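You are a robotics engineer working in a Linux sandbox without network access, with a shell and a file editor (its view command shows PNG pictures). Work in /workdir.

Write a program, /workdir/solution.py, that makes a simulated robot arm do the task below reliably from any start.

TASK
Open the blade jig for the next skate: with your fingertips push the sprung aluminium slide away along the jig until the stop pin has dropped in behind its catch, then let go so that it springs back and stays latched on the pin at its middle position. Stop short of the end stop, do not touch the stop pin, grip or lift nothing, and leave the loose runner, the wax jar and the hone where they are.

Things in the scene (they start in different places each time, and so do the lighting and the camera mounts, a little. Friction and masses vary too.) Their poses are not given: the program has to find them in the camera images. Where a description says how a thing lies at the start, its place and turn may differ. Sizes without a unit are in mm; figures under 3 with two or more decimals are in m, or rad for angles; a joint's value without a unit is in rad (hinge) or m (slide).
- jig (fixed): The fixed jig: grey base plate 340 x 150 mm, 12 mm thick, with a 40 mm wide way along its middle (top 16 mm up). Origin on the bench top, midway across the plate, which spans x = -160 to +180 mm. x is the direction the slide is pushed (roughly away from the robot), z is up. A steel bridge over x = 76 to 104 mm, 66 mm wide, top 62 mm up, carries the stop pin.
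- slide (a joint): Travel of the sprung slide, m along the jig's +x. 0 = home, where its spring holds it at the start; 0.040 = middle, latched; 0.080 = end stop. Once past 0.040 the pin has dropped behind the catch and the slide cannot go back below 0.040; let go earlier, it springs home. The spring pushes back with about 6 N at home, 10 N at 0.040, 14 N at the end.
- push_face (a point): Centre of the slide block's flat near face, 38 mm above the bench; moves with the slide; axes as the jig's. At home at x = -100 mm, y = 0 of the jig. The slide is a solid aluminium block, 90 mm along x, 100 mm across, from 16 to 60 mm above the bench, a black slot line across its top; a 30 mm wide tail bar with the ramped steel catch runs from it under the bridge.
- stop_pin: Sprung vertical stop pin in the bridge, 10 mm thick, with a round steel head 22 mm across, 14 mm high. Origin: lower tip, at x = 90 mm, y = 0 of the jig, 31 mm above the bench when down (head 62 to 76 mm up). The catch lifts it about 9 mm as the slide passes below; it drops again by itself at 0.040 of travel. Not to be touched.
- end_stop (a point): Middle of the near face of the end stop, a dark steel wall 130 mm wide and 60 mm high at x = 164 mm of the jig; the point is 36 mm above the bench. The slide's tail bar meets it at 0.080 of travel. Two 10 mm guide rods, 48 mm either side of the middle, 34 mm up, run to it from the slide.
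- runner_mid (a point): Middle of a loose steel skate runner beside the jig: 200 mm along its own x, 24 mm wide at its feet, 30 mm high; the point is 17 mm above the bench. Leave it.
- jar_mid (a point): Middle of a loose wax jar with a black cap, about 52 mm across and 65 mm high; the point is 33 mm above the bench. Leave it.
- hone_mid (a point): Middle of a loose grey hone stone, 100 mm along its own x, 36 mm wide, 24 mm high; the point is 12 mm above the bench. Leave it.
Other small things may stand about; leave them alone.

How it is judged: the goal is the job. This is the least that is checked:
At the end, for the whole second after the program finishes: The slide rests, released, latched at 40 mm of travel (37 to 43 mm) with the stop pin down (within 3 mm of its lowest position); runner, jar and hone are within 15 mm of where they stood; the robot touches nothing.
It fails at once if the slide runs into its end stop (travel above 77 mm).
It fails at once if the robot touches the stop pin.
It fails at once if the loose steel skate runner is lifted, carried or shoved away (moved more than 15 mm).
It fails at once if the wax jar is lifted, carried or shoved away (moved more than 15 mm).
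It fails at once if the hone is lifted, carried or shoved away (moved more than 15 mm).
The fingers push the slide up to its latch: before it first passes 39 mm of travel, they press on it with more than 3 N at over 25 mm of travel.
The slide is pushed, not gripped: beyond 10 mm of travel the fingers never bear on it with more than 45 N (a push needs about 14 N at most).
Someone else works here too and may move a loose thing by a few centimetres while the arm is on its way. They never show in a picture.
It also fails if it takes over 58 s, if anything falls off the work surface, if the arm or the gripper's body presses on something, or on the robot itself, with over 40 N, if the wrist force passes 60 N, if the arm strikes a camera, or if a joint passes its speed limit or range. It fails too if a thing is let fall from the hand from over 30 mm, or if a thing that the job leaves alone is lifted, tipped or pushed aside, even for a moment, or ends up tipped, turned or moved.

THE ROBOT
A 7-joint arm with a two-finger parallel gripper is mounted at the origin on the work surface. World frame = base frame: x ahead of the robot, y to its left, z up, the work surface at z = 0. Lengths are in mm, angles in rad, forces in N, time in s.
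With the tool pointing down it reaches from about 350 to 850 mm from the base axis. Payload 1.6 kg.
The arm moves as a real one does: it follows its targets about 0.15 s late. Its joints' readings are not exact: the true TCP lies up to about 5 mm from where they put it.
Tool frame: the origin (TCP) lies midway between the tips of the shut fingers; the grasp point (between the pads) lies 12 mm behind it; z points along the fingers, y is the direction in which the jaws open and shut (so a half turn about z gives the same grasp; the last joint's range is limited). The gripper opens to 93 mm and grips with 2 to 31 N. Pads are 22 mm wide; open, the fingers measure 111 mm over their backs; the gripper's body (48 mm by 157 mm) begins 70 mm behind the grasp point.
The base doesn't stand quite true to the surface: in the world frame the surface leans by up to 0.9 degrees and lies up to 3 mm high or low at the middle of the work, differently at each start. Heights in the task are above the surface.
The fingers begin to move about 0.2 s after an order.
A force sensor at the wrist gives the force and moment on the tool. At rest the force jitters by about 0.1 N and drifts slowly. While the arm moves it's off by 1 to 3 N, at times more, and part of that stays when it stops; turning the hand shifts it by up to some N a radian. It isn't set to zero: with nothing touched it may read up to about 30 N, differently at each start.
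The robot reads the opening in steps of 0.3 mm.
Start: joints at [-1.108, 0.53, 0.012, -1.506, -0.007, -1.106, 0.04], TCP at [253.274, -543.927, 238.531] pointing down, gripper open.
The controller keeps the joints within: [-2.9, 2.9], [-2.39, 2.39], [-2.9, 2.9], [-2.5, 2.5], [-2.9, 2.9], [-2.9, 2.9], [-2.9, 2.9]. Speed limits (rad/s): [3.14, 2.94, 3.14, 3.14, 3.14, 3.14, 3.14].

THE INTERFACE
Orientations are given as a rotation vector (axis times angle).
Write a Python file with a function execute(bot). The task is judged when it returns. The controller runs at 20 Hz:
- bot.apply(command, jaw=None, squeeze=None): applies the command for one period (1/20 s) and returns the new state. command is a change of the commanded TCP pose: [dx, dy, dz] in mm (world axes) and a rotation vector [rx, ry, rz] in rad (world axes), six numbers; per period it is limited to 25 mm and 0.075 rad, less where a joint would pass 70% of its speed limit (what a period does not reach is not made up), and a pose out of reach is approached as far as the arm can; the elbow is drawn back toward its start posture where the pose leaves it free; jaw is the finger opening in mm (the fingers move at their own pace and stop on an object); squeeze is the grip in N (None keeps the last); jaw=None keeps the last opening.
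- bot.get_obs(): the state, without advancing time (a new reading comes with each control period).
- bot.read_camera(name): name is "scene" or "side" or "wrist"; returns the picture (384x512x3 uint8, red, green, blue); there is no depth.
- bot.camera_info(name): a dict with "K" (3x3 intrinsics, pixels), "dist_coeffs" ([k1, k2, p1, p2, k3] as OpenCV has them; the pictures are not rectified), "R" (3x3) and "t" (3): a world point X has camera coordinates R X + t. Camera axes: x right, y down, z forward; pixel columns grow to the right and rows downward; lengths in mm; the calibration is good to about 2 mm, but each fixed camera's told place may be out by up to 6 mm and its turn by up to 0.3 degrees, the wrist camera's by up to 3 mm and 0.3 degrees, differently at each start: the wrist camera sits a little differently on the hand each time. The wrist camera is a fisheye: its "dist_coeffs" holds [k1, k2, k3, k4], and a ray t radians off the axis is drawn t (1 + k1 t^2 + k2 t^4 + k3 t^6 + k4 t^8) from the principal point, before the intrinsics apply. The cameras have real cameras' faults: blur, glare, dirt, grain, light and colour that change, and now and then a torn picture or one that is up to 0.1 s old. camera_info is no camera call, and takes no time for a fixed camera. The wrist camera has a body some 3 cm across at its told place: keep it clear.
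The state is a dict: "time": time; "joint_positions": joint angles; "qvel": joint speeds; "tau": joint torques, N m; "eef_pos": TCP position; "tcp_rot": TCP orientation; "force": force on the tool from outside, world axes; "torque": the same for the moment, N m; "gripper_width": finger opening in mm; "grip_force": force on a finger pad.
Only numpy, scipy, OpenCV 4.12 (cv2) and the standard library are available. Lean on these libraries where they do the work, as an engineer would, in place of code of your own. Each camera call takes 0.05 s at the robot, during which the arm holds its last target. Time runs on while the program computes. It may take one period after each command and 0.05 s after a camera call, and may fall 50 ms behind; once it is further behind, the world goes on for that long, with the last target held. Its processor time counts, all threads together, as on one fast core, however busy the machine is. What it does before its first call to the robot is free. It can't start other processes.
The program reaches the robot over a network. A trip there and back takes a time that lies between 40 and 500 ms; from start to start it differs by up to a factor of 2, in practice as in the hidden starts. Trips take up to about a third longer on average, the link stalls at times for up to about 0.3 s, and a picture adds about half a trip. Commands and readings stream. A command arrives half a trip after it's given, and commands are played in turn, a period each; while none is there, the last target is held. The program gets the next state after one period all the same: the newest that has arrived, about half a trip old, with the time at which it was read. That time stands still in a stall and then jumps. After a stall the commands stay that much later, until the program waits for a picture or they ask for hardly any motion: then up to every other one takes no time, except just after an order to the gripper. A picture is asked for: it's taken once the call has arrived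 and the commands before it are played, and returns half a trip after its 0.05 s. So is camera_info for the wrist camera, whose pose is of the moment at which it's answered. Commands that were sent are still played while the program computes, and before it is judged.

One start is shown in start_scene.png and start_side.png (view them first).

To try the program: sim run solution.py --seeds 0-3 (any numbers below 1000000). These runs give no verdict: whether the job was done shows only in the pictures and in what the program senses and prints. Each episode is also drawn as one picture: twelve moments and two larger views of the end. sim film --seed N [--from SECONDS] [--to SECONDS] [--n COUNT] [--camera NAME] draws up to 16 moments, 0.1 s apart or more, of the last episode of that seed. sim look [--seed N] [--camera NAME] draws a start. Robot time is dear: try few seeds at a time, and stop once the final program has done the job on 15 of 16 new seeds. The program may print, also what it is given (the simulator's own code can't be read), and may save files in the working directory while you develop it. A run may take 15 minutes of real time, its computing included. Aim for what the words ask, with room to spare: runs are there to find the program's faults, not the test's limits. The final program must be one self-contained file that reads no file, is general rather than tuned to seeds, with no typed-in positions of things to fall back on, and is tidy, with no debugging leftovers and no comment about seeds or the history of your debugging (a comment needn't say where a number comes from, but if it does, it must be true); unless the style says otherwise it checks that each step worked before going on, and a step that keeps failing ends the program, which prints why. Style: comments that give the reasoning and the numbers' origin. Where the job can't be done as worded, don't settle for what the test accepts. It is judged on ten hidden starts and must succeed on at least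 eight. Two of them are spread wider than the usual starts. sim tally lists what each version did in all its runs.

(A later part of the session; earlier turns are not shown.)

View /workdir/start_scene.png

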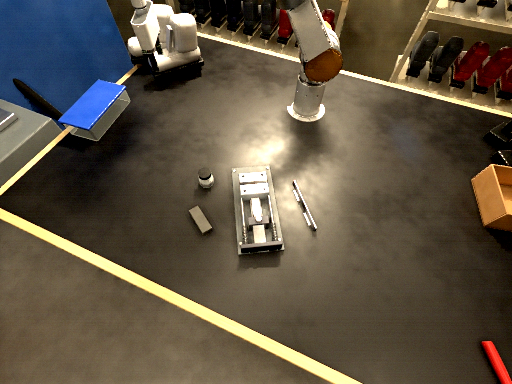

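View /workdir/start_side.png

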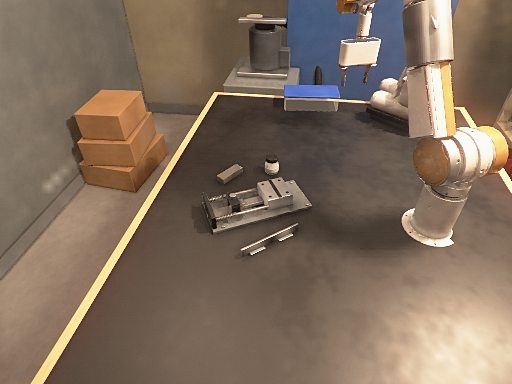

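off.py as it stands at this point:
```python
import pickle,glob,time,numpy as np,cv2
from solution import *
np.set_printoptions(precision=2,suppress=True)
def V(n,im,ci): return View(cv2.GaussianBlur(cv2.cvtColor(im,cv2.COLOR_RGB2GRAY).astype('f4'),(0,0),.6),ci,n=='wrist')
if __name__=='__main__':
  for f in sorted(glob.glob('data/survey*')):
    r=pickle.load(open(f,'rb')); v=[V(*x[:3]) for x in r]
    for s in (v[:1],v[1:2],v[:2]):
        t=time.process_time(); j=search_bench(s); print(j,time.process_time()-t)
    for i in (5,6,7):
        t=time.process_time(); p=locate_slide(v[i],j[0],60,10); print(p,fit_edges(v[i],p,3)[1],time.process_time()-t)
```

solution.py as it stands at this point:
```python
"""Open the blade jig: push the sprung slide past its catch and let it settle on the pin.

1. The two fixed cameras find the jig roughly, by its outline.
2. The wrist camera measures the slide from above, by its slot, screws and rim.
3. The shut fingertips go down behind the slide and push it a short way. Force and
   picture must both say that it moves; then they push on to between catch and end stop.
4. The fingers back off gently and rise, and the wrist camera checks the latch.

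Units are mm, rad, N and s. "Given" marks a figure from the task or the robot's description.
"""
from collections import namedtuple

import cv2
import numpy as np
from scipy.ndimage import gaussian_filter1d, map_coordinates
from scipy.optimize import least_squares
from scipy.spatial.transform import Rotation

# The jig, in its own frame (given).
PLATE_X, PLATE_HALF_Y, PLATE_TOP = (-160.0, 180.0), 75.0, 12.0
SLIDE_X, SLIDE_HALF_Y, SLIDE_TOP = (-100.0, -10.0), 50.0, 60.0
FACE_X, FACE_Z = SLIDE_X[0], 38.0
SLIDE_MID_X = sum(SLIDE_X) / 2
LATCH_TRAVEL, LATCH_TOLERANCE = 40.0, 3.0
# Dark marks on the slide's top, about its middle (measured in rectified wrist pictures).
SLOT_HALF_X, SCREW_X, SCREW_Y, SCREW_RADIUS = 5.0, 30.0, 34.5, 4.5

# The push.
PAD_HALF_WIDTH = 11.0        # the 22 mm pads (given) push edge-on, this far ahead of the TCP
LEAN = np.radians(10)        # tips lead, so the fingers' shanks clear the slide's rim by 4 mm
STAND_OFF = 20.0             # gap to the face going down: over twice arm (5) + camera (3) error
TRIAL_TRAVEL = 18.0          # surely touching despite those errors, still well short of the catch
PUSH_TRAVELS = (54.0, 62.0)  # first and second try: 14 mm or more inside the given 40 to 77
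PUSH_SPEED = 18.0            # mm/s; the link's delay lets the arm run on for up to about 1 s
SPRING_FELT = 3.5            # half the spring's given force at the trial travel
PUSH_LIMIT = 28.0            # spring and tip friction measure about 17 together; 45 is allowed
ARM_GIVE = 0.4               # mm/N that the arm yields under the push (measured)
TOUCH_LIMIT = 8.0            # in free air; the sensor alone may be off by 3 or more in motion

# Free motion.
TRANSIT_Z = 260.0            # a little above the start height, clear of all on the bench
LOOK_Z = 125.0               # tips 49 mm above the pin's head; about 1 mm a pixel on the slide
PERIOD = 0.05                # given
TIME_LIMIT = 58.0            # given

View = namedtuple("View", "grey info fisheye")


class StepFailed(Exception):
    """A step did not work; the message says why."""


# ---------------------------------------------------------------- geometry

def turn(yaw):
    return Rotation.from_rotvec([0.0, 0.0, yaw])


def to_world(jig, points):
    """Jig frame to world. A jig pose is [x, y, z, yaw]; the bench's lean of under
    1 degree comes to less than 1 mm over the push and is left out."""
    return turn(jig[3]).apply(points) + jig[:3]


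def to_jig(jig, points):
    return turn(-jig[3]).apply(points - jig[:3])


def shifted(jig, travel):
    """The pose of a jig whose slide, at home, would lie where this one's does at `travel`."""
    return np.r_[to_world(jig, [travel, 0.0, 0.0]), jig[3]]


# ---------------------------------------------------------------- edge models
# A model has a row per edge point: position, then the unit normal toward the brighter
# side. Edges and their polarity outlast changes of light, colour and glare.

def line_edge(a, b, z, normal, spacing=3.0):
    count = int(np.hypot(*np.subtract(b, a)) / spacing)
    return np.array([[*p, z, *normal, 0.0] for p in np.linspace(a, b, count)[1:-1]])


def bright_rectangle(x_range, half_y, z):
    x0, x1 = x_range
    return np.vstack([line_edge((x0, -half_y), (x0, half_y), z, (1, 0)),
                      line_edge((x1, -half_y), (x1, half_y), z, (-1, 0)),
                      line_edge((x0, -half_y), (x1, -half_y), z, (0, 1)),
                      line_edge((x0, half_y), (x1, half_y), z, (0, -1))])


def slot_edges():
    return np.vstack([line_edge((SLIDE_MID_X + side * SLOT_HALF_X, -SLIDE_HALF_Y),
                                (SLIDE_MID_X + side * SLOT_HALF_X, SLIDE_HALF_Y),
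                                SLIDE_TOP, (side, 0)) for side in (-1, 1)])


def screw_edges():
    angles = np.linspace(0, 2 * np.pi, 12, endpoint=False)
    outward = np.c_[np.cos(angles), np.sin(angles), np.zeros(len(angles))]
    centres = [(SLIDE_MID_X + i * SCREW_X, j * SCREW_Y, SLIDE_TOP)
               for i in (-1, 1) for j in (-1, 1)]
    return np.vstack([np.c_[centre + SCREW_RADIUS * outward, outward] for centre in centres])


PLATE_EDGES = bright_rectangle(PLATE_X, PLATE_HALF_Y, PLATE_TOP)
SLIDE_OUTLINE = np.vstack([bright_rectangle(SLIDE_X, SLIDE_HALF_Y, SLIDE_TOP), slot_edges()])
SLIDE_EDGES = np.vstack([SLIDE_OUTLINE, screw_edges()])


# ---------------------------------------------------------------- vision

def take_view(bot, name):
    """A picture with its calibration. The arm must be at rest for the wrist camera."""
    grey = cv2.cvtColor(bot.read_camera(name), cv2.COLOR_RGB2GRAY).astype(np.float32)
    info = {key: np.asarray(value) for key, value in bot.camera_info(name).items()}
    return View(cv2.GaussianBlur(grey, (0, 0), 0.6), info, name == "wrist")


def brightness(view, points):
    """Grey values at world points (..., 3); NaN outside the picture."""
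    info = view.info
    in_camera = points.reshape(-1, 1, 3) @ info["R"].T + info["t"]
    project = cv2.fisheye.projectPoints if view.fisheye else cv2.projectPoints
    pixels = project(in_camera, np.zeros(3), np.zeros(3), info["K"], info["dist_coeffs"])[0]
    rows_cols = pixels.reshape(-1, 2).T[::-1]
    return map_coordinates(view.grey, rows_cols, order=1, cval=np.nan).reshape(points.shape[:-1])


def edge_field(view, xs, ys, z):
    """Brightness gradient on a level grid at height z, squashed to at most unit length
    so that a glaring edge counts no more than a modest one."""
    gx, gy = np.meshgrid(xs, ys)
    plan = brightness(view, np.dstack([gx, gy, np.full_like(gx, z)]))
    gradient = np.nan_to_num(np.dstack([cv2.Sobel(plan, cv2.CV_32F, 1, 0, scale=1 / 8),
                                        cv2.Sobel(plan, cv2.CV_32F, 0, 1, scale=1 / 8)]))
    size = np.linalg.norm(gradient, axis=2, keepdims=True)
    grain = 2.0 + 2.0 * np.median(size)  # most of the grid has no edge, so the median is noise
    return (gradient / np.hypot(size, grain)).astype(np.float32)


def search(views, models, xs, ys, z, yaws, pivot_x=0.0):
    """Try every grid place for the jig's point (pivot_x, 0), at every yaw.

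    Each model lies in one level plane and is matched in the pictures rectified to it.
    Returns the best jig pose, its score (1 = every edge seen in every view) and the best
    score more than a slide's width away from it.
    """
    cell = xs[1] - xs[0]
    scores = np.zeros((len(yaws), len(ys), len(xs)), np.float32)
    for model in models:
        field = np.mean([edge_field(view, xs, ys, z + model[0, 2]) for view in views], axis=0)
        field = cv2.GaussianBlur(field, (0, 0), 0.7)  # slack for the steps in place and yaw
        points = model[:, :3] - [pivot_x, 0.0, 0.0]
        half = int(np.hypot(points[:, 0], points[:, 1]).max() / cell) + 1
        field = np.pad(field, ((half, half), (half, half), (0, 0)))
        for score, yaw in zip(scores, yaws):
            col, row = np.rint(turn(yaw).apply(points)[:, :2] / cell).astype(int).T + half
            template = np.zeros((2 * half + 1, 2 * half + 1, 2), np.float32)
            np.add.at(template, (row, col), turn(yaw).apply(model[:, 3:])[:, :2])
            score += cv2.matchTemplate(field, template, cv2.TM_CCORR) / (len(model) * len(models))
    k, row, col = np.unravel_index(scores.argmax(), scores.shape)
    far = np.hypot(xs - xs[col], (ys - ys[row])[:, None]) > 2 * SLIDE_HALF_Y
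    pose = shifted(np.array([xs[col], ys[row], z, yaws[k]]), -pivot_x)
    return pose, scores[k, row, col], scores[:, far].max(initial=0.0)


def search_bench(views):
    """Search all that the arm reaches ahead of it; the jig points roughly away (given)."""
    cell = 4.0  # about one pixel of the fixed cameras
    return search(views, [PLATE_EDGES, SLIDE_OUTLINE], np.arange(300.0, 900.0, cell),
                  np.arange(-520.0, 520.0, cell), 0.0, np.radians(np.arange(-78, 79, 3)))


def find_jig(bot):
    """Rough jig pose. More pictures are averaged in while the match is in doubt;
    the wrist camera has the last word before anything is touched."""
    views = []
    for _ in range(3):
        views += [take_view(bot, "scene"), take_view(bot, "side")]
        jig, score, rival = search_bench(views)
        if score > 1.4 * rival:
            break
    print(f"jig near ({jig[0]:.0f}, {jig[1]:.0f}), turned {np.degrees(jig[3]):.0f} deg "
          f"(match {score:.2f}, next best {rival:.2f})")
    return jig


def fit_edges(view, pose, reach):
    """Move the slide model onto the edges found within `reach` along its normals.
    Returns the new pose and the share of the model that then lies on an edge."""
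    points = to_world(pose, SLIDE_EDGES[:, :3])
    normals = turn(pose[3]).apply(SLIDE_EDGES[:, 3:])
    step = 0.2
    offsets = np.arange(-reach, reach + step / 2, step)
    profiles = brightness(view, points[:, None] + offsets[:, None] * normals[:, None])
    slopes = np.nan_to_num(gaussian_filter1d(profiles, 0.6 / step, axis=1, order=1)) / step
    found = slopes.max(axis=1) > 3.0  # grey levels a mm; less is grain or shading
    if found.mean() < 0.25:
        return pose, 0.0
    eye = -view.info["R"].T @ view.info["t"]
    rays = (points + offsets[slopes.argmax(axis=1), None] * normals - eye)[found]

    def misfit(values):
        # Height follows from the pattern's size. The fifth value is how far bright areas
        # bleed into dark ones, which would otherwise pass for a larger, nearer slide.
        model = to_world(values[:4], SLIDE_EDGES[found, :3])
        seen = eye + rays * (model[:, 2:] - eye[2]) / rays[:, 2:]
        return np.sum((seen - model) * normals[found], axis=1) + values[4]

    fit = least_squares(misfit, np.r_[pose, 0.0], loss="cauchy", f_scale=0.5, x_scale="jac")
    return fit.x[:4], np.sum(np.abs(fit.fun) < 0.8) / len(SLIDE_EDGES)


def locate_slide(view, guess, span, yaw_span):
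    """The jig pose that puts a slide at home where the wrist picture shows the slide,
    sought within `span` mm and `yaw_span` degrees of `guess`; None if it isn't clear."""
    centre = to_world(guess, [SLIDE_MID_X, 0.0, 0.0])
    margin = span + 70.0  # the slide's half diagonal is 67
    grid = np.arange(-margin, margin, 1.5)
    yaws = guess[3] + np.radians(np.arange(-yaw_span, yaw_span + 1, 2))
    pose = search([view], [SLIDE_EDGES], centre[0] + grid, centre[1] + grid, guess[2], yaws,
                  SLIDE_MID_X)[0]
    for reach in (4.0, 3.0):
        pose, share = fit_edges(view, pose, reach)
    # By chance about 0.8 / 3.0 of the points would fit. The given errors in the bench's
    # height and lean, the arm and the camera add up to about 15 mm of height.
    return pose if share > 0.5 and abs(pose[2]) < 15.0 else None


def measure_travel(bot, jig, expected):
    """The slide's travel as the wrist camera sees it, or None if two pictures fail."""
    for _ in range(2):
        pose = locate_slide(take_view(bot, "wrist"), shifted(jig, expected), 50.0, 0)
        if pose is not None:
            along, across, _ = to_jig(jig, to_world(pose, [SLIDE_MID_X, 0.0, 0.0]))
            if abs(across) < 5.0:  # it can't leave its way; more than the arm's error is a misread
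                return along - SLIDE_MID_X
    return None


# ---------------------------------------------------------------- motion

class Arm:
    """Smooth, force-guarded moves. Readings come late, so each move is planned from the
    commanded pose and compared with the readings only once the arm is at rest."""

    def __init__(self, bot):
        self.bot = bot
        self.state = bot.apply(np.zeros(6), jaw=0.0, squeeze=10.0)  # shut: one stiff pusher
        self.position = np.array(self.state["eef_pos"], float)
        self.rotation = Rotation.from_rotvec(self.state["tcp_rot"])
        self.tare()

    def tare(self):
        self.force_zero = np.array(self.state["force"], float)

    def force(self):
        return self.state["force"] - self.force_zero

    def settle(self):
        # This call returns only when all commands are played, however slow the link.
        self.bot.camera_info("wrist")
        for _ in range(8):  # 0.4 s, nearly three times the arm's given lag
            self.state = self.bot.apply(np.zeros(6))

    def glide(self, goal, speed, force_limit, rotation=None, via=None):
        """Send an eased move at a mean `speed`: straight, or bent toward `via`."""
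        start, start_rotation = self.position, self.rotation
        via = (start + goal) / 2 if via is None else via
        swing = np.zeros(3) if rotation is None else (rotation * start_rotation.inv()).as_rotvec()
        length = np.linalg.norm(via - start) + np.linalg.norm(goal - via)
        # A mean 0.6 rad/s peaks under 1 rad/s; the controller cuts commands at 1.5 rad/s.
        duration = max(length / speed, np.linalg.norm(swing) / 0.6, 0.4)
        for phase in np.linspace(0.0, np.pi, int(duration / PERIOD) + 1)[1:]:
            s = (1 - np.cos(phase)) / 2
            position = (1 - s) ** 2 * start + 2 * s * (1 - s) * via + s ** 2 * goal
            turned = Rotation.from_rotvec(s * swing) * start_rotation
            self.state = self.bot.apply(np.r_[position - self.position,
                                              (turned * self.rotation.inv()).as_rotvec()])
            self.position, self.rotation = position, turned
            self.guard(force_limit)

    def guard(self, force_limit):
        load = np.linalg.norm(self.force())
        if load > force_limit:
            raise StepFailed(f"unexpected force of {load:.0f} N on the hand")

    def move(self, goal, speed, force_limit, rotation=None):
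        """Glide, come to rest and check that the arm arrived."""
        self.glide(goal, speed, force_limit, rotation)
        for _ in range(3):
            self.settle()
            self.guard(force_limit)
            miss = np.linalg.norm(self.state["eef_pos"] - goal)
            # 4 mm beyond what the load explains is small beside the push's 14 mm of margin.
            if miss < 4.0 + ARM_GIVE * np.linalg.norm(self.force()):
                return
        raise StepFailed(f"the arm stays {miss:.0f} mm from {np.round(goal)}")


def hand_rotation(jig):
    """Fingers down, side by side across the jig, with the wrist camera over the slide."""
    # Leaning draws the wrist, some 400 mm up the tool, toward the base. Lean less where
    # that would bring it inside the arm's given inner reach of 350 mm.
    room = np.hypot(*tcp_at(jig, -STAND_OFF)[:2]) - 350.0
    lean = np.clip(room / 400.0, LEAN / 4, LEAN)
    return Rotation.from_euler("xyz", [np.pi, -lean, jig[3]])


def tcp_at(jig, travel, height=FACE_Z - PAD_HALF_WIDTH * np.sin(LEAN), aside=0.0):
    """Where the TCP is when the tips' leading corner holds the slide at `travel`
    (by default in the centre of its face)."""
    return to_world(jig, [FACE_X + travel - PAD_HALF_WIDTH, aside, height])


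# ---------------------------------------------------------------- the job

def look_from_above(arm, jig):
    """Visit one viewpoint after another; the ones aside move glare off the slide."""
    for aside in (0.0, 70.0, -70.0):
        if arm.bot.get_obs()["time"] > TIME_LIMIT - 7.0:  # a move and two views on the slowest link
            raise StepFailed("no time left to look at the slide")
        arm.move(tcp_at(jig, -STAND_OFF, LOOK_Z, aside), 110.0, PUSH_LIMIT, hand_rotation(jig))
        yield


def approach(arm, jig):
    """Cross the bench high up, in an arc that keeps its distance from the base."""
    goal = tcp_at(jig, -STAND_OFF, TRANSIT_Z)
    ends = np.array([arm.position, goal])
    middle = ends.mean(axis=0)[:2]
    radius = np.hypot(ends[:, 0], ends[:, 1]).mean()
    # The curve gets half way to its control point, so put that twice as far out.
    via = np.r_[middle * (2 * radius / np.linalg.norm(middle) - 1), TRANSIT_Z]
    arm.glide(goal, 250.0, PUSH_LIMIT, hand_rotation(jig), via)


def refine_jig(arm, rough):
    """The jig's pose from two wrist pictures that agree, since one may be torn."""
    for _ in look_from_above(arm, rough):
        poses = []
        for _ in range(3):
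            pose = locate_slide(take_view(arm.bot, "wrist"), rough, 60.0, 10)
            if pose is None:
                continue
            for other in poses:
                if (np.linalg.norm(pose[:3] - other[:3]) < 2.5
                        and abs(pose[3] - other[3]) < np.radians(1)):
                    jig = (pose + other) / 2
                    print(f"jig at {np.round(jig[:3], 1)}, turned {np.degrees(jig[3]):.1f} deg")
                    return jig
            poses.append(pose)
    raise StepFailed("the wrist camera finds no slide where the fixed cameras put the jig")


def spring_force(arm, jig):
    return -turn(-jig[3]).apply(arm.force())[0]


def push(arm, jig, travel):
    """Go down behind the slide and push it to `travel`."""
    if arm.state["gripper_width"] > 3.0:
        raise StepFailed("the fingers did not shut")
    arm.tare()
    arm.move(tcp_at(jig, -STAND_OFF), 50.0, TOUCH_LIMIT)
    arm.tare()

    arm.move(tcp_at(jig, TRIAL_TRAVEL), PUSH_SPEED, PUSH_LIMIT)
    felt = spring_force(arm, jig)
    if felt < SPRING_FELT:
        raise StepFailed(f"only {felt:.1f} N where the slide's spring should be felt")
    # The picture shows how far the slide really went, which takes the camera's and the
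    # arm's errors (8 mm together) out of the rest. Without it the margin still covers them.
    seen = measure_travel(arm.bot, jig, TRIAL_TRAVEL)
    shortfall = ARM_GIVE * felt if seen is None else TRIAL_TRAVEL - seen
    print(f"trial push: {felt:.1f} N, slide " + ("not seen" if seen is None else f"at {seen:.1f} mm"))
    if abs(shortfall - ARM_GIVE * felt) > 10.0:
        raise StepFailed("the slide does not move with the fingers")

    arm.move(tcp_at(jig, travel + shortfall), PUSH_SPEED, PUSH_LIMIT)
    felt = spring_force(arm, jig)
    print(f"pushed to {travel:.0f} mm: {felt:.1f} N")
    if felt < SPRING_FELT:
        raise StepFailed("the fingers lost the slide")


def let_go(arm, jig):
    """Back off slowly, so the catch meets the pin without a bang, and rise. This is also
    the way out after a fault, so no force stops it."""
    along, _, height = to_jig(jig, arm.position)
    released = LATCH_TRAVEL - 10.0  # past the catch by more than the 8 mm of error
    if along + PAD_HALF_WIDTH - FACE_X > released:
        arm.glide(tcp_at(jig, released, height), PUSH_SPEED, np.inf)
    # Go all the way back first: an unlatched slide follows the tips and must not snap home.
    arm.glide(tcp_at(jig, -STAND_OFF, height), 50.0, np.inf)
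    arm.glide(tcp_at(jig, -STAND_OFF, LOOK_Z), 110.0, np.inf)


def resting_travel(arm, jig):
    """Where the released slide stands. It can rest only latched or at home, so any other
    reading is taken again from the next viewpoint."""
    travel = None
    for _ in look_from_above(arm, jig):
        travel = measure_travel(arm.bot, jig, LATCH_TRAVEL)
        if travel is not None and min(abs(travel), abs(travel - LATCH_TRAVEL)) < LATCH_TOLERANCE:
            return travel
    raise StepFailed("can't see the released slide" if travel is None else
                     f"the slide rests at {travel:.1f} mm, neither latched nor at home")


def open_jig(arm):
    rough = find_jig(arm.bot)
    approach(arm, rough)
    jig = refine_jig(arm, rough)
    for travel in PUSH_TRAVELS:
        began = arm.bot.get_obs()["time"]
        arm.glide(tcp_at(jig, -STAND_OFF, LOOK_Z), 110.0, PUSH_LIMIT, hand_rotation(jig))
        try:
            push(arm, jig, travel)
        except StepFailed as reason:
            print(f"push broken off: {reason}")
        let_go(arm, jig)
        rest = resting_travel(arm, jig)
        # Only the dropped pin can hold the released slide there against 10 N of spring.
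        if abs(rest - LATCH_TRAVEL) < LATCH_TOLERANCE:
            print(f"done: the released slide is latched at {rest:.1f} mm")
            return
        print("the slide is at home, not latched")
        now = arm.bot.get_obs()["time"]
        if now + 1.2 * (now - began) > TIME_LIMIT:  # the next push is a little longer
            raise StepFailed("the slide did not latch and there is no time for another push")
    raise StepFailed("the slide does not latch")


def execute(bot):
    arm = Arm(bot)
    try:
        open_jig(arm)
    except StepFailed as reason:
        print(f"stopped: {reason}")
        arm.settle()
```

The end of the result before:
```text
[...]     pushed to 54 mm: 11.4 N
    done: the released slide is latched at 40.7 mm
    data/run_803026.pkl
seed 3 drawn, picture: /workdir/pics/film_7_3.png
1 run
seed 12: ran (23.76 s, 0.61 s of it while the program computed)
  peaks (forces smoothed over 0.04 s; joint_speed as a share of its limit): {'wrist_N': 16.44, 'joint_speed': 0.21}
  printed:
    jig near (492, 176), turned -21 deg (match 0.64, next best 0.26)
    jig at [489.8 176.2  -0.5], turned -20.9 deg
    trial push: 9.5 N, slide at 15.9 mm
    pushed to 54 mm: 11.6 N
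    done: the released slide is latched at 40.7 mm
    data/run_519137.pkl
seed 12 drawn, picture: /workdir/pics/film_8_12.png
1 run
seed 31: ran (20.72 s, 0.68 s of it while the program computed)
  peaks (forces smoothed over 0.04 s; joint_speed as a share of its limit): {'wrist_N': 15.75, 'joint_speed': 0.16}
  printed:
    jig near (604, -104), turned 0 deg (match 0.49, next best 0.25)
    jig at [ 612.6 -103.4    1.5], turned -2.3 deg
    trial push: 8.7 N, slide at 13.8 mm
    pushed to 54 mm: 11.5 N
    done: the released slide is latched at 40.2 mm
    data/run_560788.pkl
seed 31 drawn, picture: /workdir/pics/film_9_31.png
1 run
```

```bash
cd /workdir; cat > chk.py <<'E'
from off import *
T=[];rng=np.random.default_rng(0)
for f in ('657028','823506','803026','519137','560788'):
    log,pics=pickle.load(open(f'data/run_{f}.pkl','rb'))
    v=[V(*p[:3]) for p in pics]; rough=search_bench(v[:2])[0]; jig=locate_slide(v[2],rough,60,10)
    q=np.array([o['joint_positions'] for o in log]); print(f,'q4',q[:,3].min().round(2),'q6',q[:,5].max().round(2),'q5',abs(q[:,4]).max().round(2),
      [round(fit_edges(w,locate_slide(w,jig,60,10),3)[1],2).item() for w in v[2:]])
    im=pics[2][1].astype('f4');out=[]
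    for d in (cv2.GaussianBlur(im,(0,0),2),im+rng.normal(0,20,im.shape[:2])[...,None],im*.25+rng.normal(0,3,im.shape),im*2.2,cv2.GaussianBlur(im,(0,0),1.3)*.5+rng.normal(0,8,im.shape),rng.normal(100,30,im.shape)):
        w=V('wrist',np.clip(d,0,255).astype('u1'),pics[2][2]);p=locate_slide(w,rough,60,10)
        out.append('None' if p is None else f'{fit_edges(w,p,3)[1]:.2f}/{np.linalg.norm((p-jig)[:3]):.1f}mm')
    print('   blur,noise,dark,bright,mix,junk',out)
    gx,gy=np.meshgrid(np.arange(50,120,.2),np.arange(-35,35,.2)); W=to_world(jig,np.c_[gx.ravel(),gy.ravel(),0*gx.ravel()+76]).reshape(*gx.shape,3)
    col=[]
    for w in (v[2],v[-1]):
        g=cv2.cvtColor(np.nan_to_num(brightness(w,W)).astype('u1'),cv2.COLOR_GRAY2BGR); cv2.circle(g,(200,175),55,(0,0,255),1); col.append(g)
    T.append(np.vstack(col))
cv2.imwrite('m.png',np.hstack(T))
E
python3 chk.py
```

View /workdir/m.png

```text
657028 q4 -2.13 q6 -0.27 q5 0.27 [0.77, 0.77, 0.79, 0.8]
   blur,noise,dark,bright,mix,junk ['0.67/0.9mm', '0.71/0.2mm', '0.74/0.4mm', 'None', '0.57/0.8mm', 'None']
823506 q4 -2.27 q6 -0.13 q5 0.21 [0.85, 0.84, 0.73, 0.85]
   blur,noise,dark,bright,mix,junk ['0.81/0.3mm', '0.73/0.2mm', '0.78/0.3mm', '0.83/0.1mm', '0.62/0.4mm', 'None']
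803026 q4 -2.26 q6 -0.18 q5 0.29 [0.86, 0.86, 0.84, 0.88]
   blur,noise,dark,bright,mix,junk ['0.85/0.5mm', '0.76/0.1mm', '0.82/0.1mm', '0.81/0.6mm', '0.70/0.2mm', 'None']
519137 q4 -2.23 q6 -0.21 q5 0.34 [0.82, 0.81, 0.79, 0.83]
   blur,noise,dark,bright,mix,junk ['0.76/0.0mm', '0.72/0.9mm', '0.82/0.2mm', '0.82/1.7mm', '0.64/0.5mm', 'None']
560788 q4 -2.12 q6 -0.24 q5 0.17 [0.81, 0.79, 0.62, 0.72]
   blur,noise,dark,bright,mix,junk ['0.71/1.6mm', '0.60/0.6mm', '0.62/0.7mm', '0.75/1.0mm', '0.50/1.1mm', 'None']
```

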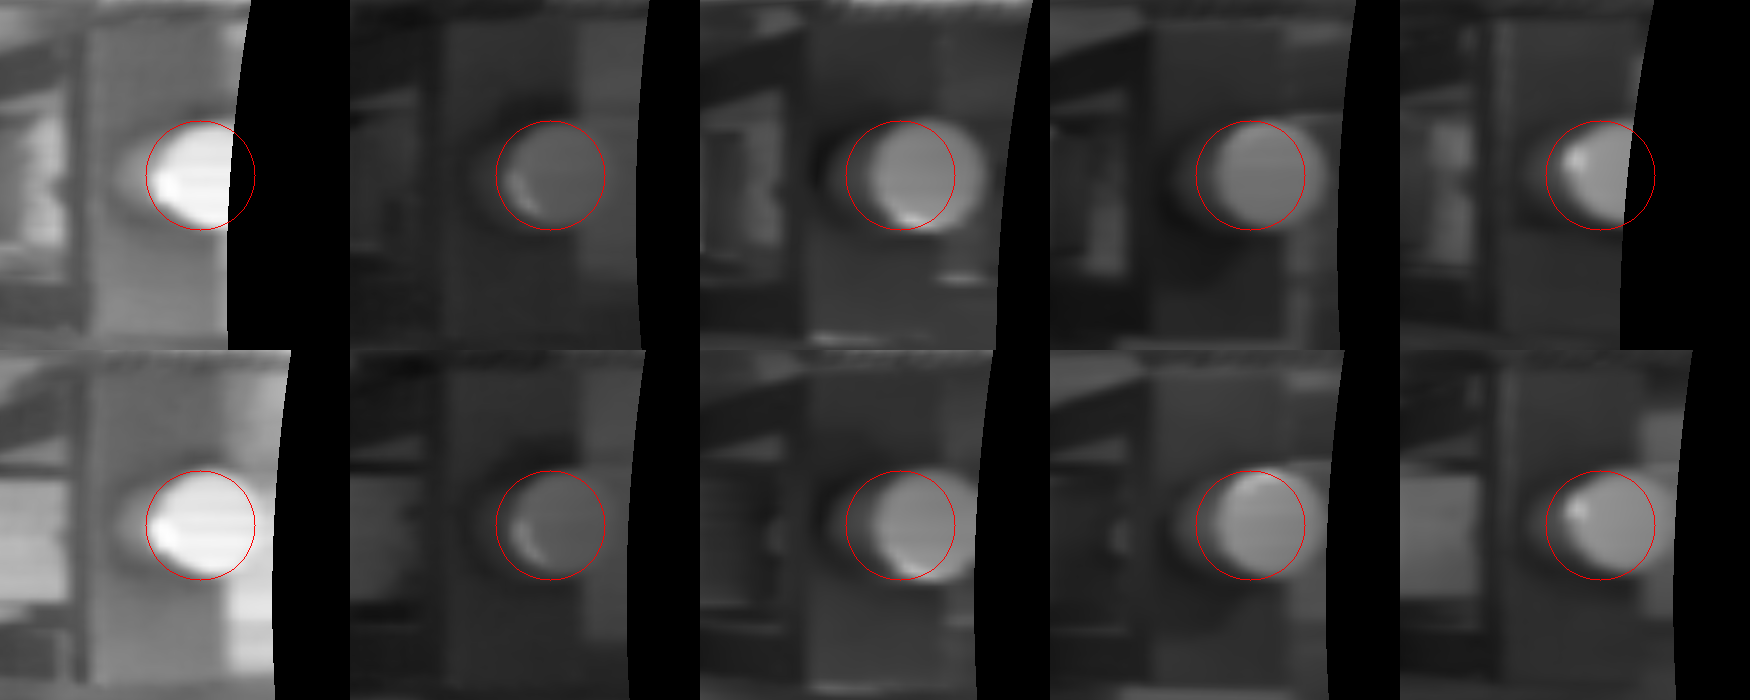

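```bash
cd /workdir; cat > chk2.py <<'E'
from off import *
for f in ('657028','823506','803026','519137','560788'):
    log,pics=pickle.load(open(f'data/run_{f}.pkl','rb'))
    v=[V(*p[:3]) for p in pics]; rough=search_bench(v[:2])[0]; w=v[4]; p=locate_slide(w,rough,60,10)
    E=SLIDE_EDGES; o=np.arange(-3,3.01,.05)
    P=to_world(p,E[:,:3]);N=turn(p[3]).apply(E[:,3:])
    d=o[gaussian_filter1d(brightness(w,P[:,None]+o[:,None]*N[:,None]),8,axis=1,order=1).argmax(1)]
    Q=E[:,:2]+d[:,None]*E[:,3:5]+[55,0]
    S=Q[-48:].reshape(4,12,2);print(abs(S.mean(1)).mean(0),'r',4.5+np.median(d[-48:]),'rim',[np.median(Q[a:b,k]).round(2).item() for a,b,k in((0,31,0),(31,62,0),(62,90,1),(90,118,1),(118,149,0),(149,180,0))],
     'wrong places',[round(fit_edges(v[2],fit_edges(v[2],np.r_[to_world(rough,x),rough[3]],4)[0],3)[1],2).__float__() for x in ([100,0,0],[70,20,0],[0,120,0],[45,0,0])])
E
python3 chk2.py; sed 's/PUSH_TRAVELS = (54.0/PUSH_TRAVELS = (28.0/' solution.py > retry_test.py; sim run retry_test.py --seeds 6
```

```text
[30.31 34.55] r 4.7499999999999885 rim [-43.05, 44.05, -49.75, 49.45, -5.6, 5.6] wrong places [0.25, 0.24, 0.0, 0.0]
[30.45 34.72] r 4.799999999999988 rim [-43.0, 44.1, -49.1, 49.2, -5.85, 5.7] wrong places [0.24, 0.21, 0.0, 0.46]
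[30.48 34.79] r 4.674999999999988 rim [-43.8, 44.3, -49.25, 49.15, -5.85, 5.55] wrong places [0.23, 0.0, 0.0, 0.36]
[30.38 34.67] r 4.724999999999989 rim [-44.2, 43.95, -50.43, 49.35, -5.7, 5.65] wrong places [0.3, 0.22, 0.0, 0.43]
[30.32 34.62] r 4.724999999999989 rim [-43.15, 44.05, -51.18, 49.35, -5.65, 5.55] wrong places [0.0, 0.25, 0.0, 0.17]
seed 6: ran (33.24 s, 0.64 s of it while the program computed)
  peaks (forces smoothed over 0.04 s; joint_speed as a share of its limit): {'wrist_N': 17.89, 'joint_speed': 0.19}
  printed:
    jig near (572, -16), turned -6 deg (match 0.52, next best 0.17)
    jig at [575.6 -17.6   3.8], turned -8.3 deg
    trial push: 8.7 N, slide at 13.4 mm
    pushed to 28 mm: 9.3 N
    the slide is at home, not latched
    trial push: 9.3 N, slide at 13.0 mm
    pushed to 62 mm: 12.6 N
    done: the released slide is latched at 40.6 mm
seed 6 drawn, picture: /workdir/pics/film_10_6.png
1 run
```

```bash
cd /workdir; python3 - <<'E'
s=open('solution.py').read()
def rep(a,b):
    global s
    assert s.count(a)==1,a
    s=s.replace(a,b)
rep('''# Dark marks on the slide's top, about its middle (measured in rectified wrist pictures).
SLOT_HALF_X, SCREW_X, SCREW_Y, SCREW_RADIUS = 5.0, 30.0, 34.5, 4.5
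''','''# The slide's top, measured in close wrist pictures: dark marks about its middle, bevelled rim.
SLOT_HALF_X, SCREW_X, SCREW_Y, SCREW_RADIUS = 6.0, 30.0, 34.0, 5.0
BEVEL = 1.5
''')
rep('''SLIDE_OUTLINE = np.vstack([bright_rectangle(SLIDE_X, SLIDE_HALF_Y, SLIDE_TOP), slot_edges()])
''','''SLIDE_RIM = bright_rectangle(np.add(SLIDE_X, (BEVEL, -BEVEL)), SLIDE_HALF_Y - BEVEL, SLIDE_TOP)
SLIDE_OUTLINE = np.vstack([SLIDE_RIM, slot_edges()])
''')
rep('''    # Go all the way back first: an unlatched slide follows the tips and must not snap home.''','''    # Go all the way back before rising: an unlatched slide follows the tips and must not snap home.''')
open('solution.py','w').write(s)
E
sed -i 's/^    T.append(np.vstack(col))/    T.append(np.vstack(col)); print("   travel",to_jig(jig,locate_slide(v[-1],jig,60,0)[:3]))/' chk.py; python3 chk.py
```

View /workdir/m.png

```text
657028 q4 -2.13 q6 -0.27 q5 0.27 [0.83, 0.78, 0.85, 0.86]
   blur,noise,dark,bright,mix,junk ['0.72/0.4mm', '0.75/0.1mm', '0.77/0.4mm', 'None', '0.66/0.5mm', 'None']
   travel [39.89 -0.61 -0.12]
823506 q4 -2.27 q6 -0.13 q5 0.21 [0.89, 0.88, 0.81, 0.87]
   blur,noise,dark,bright,mix,junk ['0.82/0.3mm', '0.73/0.8mm', '0.82/0.3mm', '0.88/0.2mm', '0.62/0.2mm', 'None']
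   travel [40.63 -0.49  0.37]
803026 q4 -2.26 q6 -0.18 q5 0.29 [0.92, 0.94, 0.88, 0.92]
   blur,noise,dark,bright,mix,junk ['0.89/0.6mm', '0.80/0.2mm', '0.91/0.1mm', '0.92/0.8mm', '0.77/0.1mm', 'None']
   travel [40.03  0.16  2.81]
519137 q4 -2.23 q6 -0.21 q5 0.34 [0.88, 0.85, 0.84, 0.89]
   blur,noise,dark,bright,mix,junk ['0.83/0.0mm', '0.75/0.6mm', '0.87/0.2mm', '0.86/1.4mm', '0.72/0.2mm', 'None']
   travel [40.26 -0.33  0.93]
560788 q4 -2.12 q6 -0.24 q5 0.17 [0.86, 0.86, 0.71, 0.73]
   blur,noise,dark,bright,mix,junk ['0.74/0.2mm', '0.62/0.4mm', '0.70/0.8mm', '0.80/1.3mm', '0.58/1.2mm', 'None']
   travel [39.78 -0.17  2.22]
```

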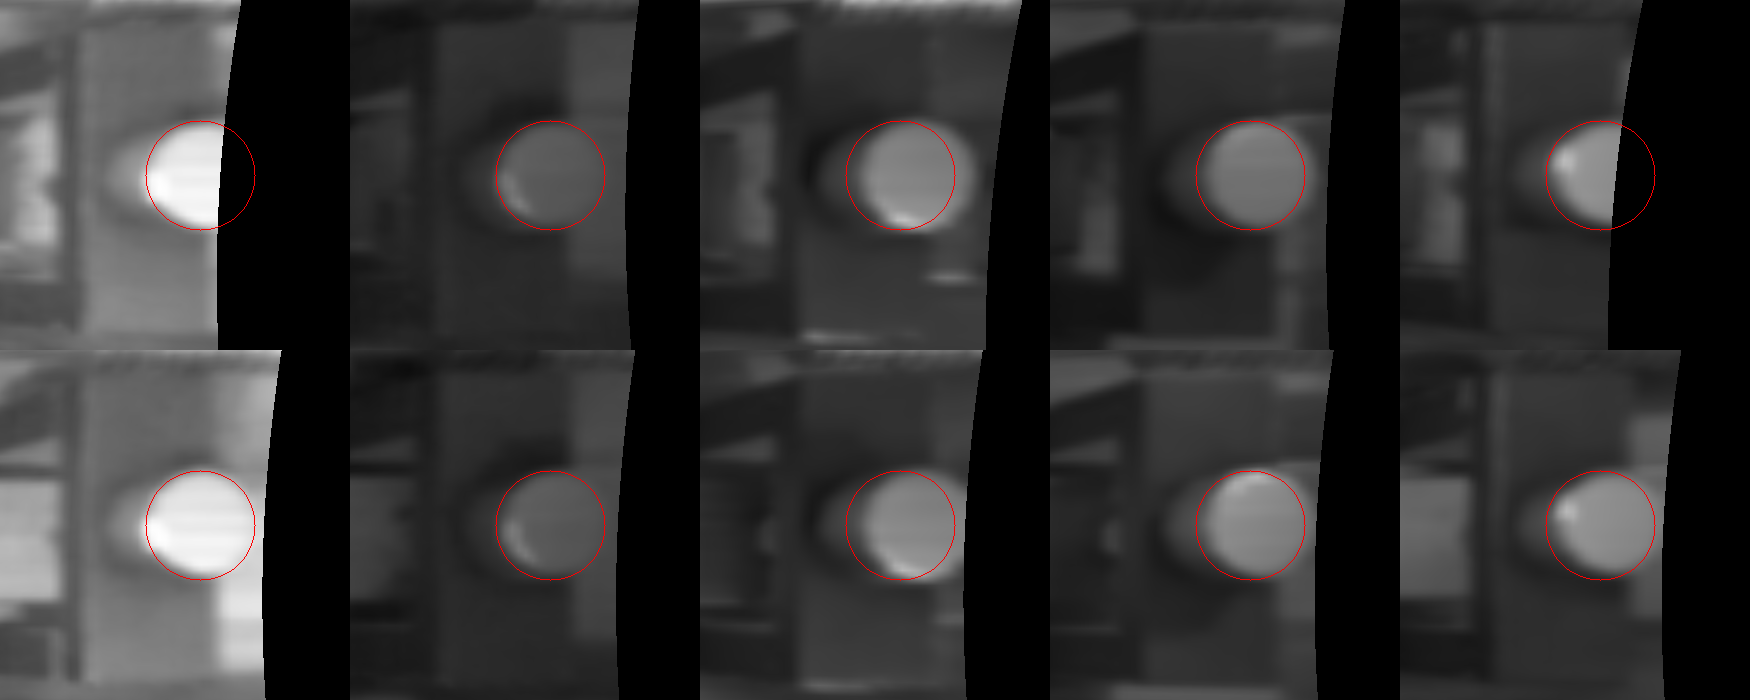

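```bash
cd /workdir; sim run solution.py --seeds 100-103 | grep -v drawn; sim run solution.py --seeds 104-107| grep -v drawn
```

```text
seed 100: ran (22.98 s, 0.63 s of it while the program computed)
  peaks (forces smoothed over 0.04 s; joint_speed as a share of its limit): {'wrist_N': 16.41, 'joint_speed': 0.2}
  printed:
    jig near (592, -12), turned -30 deg (match 0.74, next best 0.23)
    jig at [590.9 -13.    0.9], turned -29.4 deg
    trial push: 8.2 N, slide at 12.7 mm
    pushed to 54 mm: 10.6 N
    done: the released slide is latched at 39.8 mm
seed 101: ran (20.98 s, 0.6 s of it while the program computed)
  peaks (forces smoothed over 0.04 s; joint_speed as a share of its limit): {'wrist_N': 17.37, 'joint_speed': 0.17}
  printed:
    jig near (588, -40), turned 6 deg (match 0.57, next best 0.26)
    jig at [ 5.892e+02 -4.090e+01 -3.000e-01], turned 5.3 deg
    trial push: 9.0 N, slide at 11.5 mm
    pushed to 54 mm: 12.4 N
    done: the released slide is latched at 40.2 mm
seed 102: ran (21.47 s, 0.62 s of it while the program computed)
  peaks (forces smoothed over 0.04 s; joint_speed as a share of its limit): {'wrist_N': 16.92, 'joint_speed': 0.2}
  printed:
    jig near (536, 100), turned -12 deg (match 0.58, next best 0.24)
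    jig at [540.5 103.6  -2.5], turned -13.2 deg
    trial push: 9.3 N, slide at 15.3 mm
    pushed to 54 mm: 11.6 N
    done: the released slide is latched at 40.1 mm
seed 103: ran (22.2 s, 0.62 s of it while the program computed)
  peaks (forces smoothed over 0.04 s; joint_speed as a share of its limit): {'wrist_N': 17.67, 'joint_speed': 0.19}
  printed:
    jig near (548, -164), turned 21 deg (match 0.48, next best 0.24)
    jig at [ 547.4 -167.2   -1.4], turned 22.1 deg
    trial push: 9.0 N, slide at 12.3 mm
    pushed to 54 mm: 11.5 N
    done: the released slide is latched at 40.3 mm
4 run
seed 104: ran (21.15 s, 0.65 s of it while the program computed)
  peaks (forces smoothed over 0.04 s; joint_speed as a share of its limit): {'wrist_N': 16.25, 'joint_speed': 0.21}
  printed:
    jig near (556, 32), turned -24 deg (match 0.63, next best 0.25)
    jig at [557.9  33.9   1.7], turned -24.2 deg
    trial push: 9.6 N, slide at 13.2 mm
    pushed to 54 mm: 11.7 N
    done: the released slide is latched at 40.1 mm
seed 105: ran (23.24 s, 0.63 s of it while the program computed)
  peaks (forces smoothed over 0.04 s; joint_speed as a share of its limit): {'wrist_N': 16.64, 'joint_speed': 0.19}
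  printed:
    jig near (524, 200), turned 0 deg (match 0.61, next best 0.30)
    jig at [534.  200.4   2.8], turned 0.3 deg
    trial push: 8.9 N, slide at 14.7 mm
    pushed to 54 mm: 11.3 N
    done: the released slide is latched at 40.3 mm
seed 106: ran (21.48 s, 0.67 s of it while the program computed)
  peaks (forces smoothed over 0.04 s; joint_speed as a share of its limit): {'wrist_N': 17.05, 'joint_speed': 0.18}
  printed:
    jig near (568, -44), turned -3 deg (match 0.57, next best 0.24)
    jig at [ 5.709e+02 -4.240e+01  5.000e-01], turned -2.9 deg
    trial push: 8.5 N, slide at 12.8 mm
    pushed to 54 mm: 11.3 N
    done: the released slide is latched at 40.1 mm
seed 107: ran (20.99 s, 0.64 s of it while the program computed)
  peaks (forces smoothed over 0.04 s; joint_speed as a share of its limit): {'wrist_N': 15.98, 'joint_speed': 0.17}
  printed:
    jig near (552, 12), turned 15 deg (match 0.47, next best 0.25)
    jig at [5.521e+02 1.090e+01 2.000e-01], turned 14.4 deg
    trial push: 8.6 N, slide at 13.0 mm
    pushed to 54 mm: 11.5 N
    done: the released slide is latched at 40.9 mm
4 run
```

```bash
cd /workdir; sim run solution.py --seeds 108-111 | grep -v drawn; sim run solution.py --seeds 112-115| grep -v drawn; sim tally; python3 -c "
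import cv2,numpy as np,glob
im=[cv2.resize(cv2.imread(glob.glob(f'pics/film_*_{s}.png')[0])[675:,:600],(480,360),interpolation=cv2.INTER_AREA) for s in range(100,116)]
cv2.imwrite('m.png',np.vstack([np.hstack(im[i:i+4]) for i in range(0,16,4)]))"; cp $(sim film --seed 103 --from 2 --to 20 --n 12 --camera side | grep -o '/workdir.*png') m2.png
```

View /workdir/m.png

View /workdir/m2.png

```text
seed 108: ran (22.81 s, 0.63 s of it while the program computed)
  peaks (forces smoothed over 0.04 s; joint_speed as a share of its limit): {'wrist_N': 17.32, 'joint_speed': 0.2}
  printed:
    jig near (524, 136), turned -9 deg (match 0.52, next best 0.27)
    jig at [521.9 136.9   1.7], turned -10.0 deg
    trial push: 9.1 N, slide at 12.2 mm
    pushed to 54 mm: 12.1 N
    done: the released slide is latched at 40.2 mm
seed 109: ran (21.42 s, 0.64 s of it while the program computed)
  peaks (forces smoothed over 0.04 s; joint_speed as a share of its limit): {'wrist_N': 16.91, 'joint_speed': 0.2}
  printed:
    jig near (512, 112), turned -12 deg (match 0.56, next best 0.26)
    jig at [516.3 100.6   0.9], turned -11.4 deg
    trial push: 8.8 N, slide at 14.6 mm
    pushed to 54 mm: 11.4 N
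    done: the released slide is latched at 40.2 mm
seed 110: ran (22.23 s, 0.64 s of it while the program computed)
  peaks (forces smoothed over 0.04 s; joint_speed as a share of its limit): {'wrist_N': 17.16, 'joint_speed': 0.18}
  printed:
    jig near (600, 60), turned -3 deg (match 0.39, next best 0.22)
    jig at [596.6  83.2   4.1], turned -0.4 deg
    trial push: 8.9 N, slide at 11.5 mm
    pushed to 54 mm: 11.9 N
    done: the released slide is latched at 40.3 mm
seed 111: ran (21.48 s, 0.63 s of it while the program computed)
  peaks (forces smoothed over 0.04 s; joint_speed as a share of its limit): {'wrist_N': 17.27, 'joint_speed': 0.16}
  printed:
    jig near (528, -104), turned 12 deg (match 0.57, next best 0.23)
    jig at [ 526.9 -105.2    3.9], turned 9.6 deg
    trial push: 8.6 N, slide at 12.5 mm
    pushed to 54 mm: 11.1 N
    done: the released slide is latched at 40.4 mm
4 run
seed 112: ran (23.31 s, 0.58 s of it while the program computed)
  peaks (forces smoothed over 0.04 s; joint_speed as a share of its limit): {'wrist_N': 17.35, 'joint_speed': 0.21}
  printed:
    jig near (488, 164), turned -30 deg (match 0.64, next best 0.28)
    jig at [485.9 166.3  -2.4], turned -30.7 deg
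    trial push: 9.3 N, slide at 16.0 mm
    pushed to 54 mm: 12.0 N
    done: the released slide is latched at 39.9 mm
seed 113: ran (21.22 s, 0.6 s of it while the program computed)
  peaks (forces smoothed over 0.04 s; joint_speed as a share of its limit): {'wrist_N': 16.11, 'joint_speed': 0.18}
  printed:
    jig near (548, 12), turned 6 deg (match 0.50, next best 0.30)
    jig at [552.5   9.6   6.6], turned 6.3 deg
    trial push: 9.5 N, slide at 15.1 mm
    pushed to 54 mm: 12.0 N
    done: the released slide is latched at 40.3 mm
seed 114: ran (20.92 s, 0.62 s of it while the program computed)
  peaks (forces smoothed over 0.04 s; joint_speed as a share of its limit): {'wrist_N': 17.75, 'joint_speed': 0.15}
  printed:
    jig near (580, -104), turned 12 deg (match 0.63, next best 0.25)
    jig at [ 5.829e+02 -1.085e+02 -4.000e-01], turned 12.4 deg
    trial push: 8.7 N, slide at 12.5 mm
    pushed to 54 mm: 11.5 N
    done: the released slide is latched at 40.4 mm
seed 115: ran (22.2 s, 0.61 s of it while the program computed)
  peaks (forces smoothed over 0.04 s; joint_speed as a share of its limit): {'wrist_N': 17.0, 'joint_speed': 0.14}
  printed:
    jig near (612, -56), turned 21 deg (match 0.62, next best 0.27)
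    jig at [613.6 -50.6  -2.1], turned 19.8 deg
    trial push: 9.1 N, slide at 15.1 mm
    pushed to 54 mm: 11.0 N
    done: the released slide is latched at 40.6 mm
4 run
version 1, survey.py: 2 runs, on seeds 0-1; peak wrist force 1 N, highest fall 0 mm, largest shift of a thing to be left alone 0 mm
version 2, dev.py: 3 runs, on seeds 0-2; peak wrist force 17 N, highest fall 0 mm, largest shift of a thing to be left alone 0 mm
version 3, dev.py: 4 runs, on seeds 1,3,12,31; peak wrist force 17 N, highest fall 0 mm, largest shift of a thing to be left alone 0 mm
version 4, retry_test.py: 1 runs, on seeds 6; peak wrist force 18 N, highest fall 0 mm, largest shift of a thing to be left alone 0 mm
version 5, solution.py as it stands: 16 runs, on seeds 100-115; peak wrist force 18 N, highest fall 0 mm, largest shift of a thing to be left alone 0 mm
```

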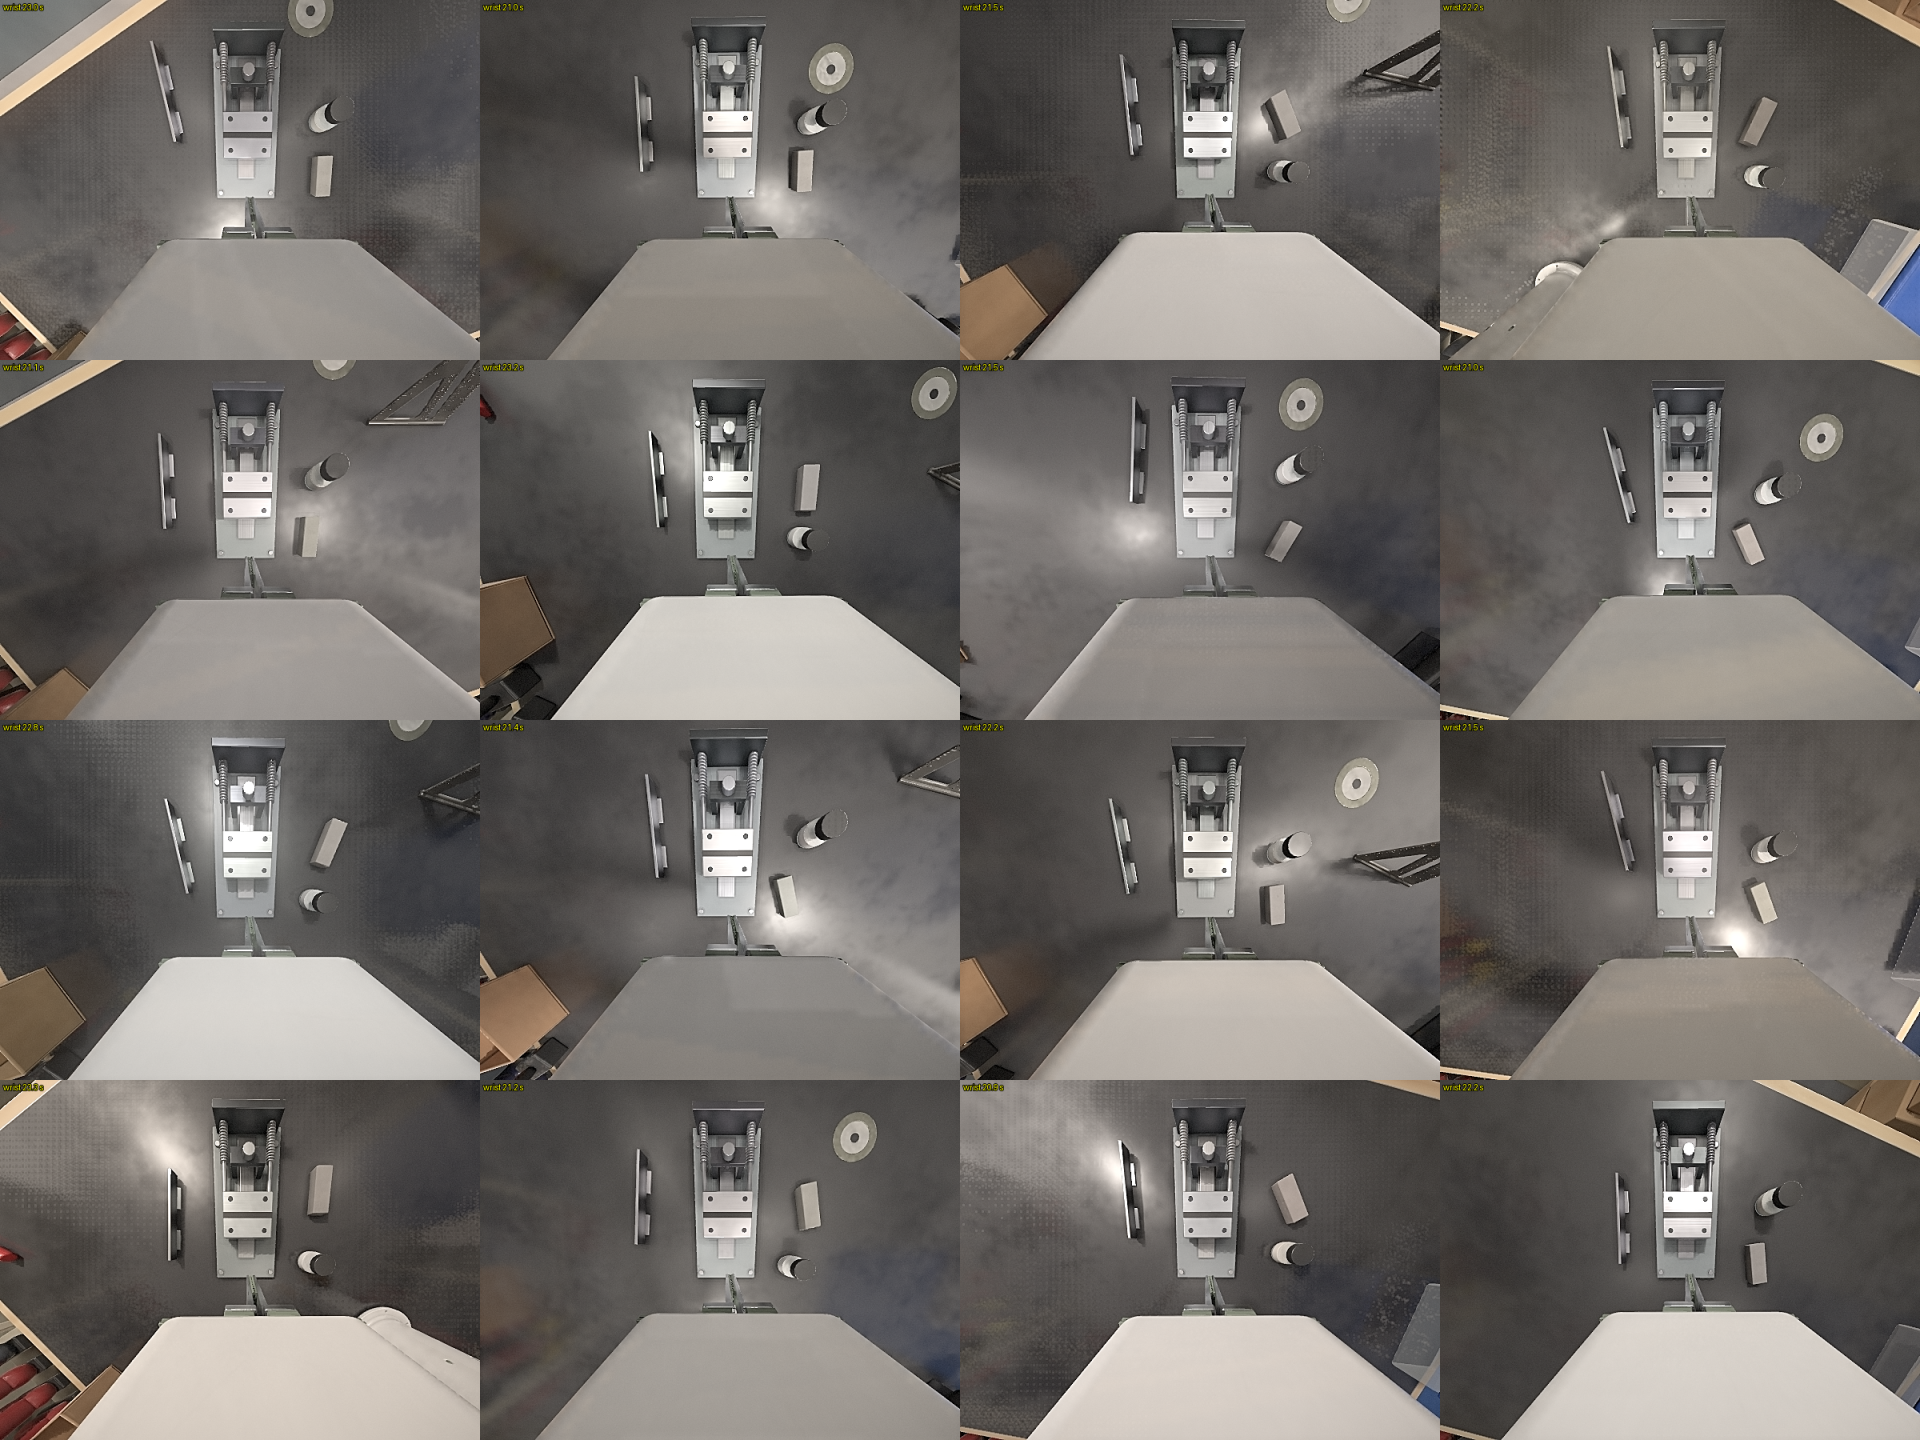

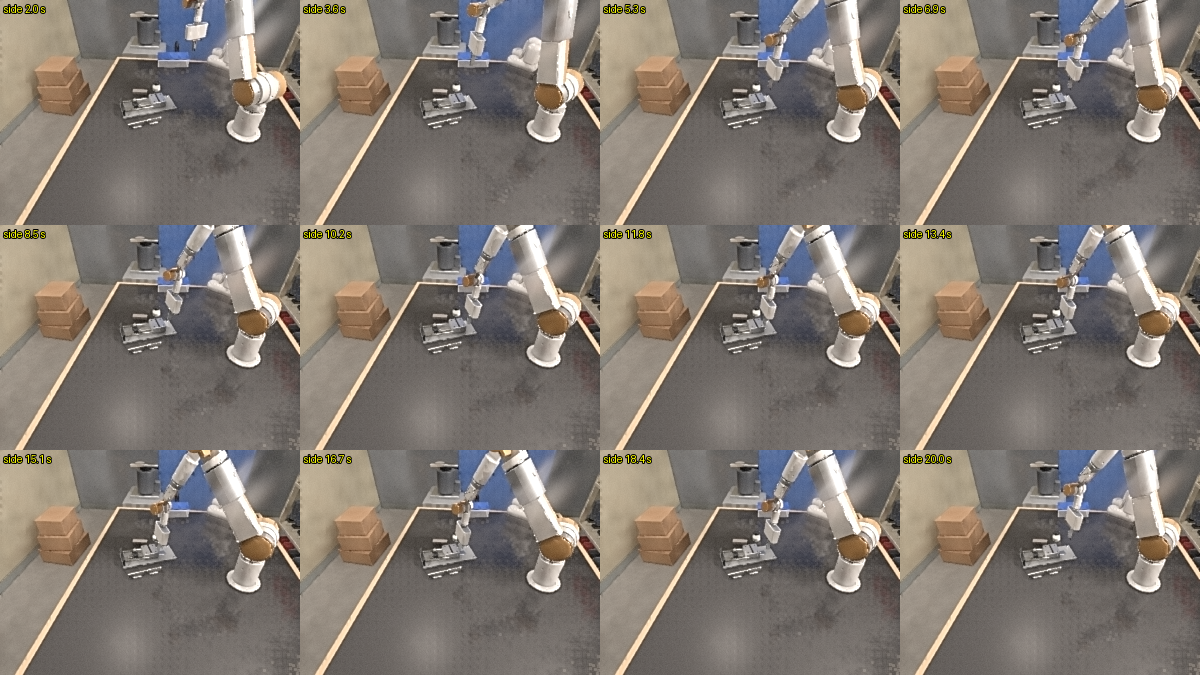

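```bash
cd /workdir; sim tally | tail -1; grep -nEi 'seed|pickle|open\(|imwrite|^import|^from' solution.py
```

```text
version 5, solution.py as it stands: 16 runs, on seeds 100-115; peak wrist force 18 N, highest fall 0 mm, largest shift of a thing to be left alone 0 mm
11:from collections import namedtuple
13:import cv2
14:import numpy as np
15:from scipy.ndimage import gaussian_filter1d, map_coordinates
16:from scipy.optimize import least_squares
17:from scipy.spatial.transform import Rotation
```

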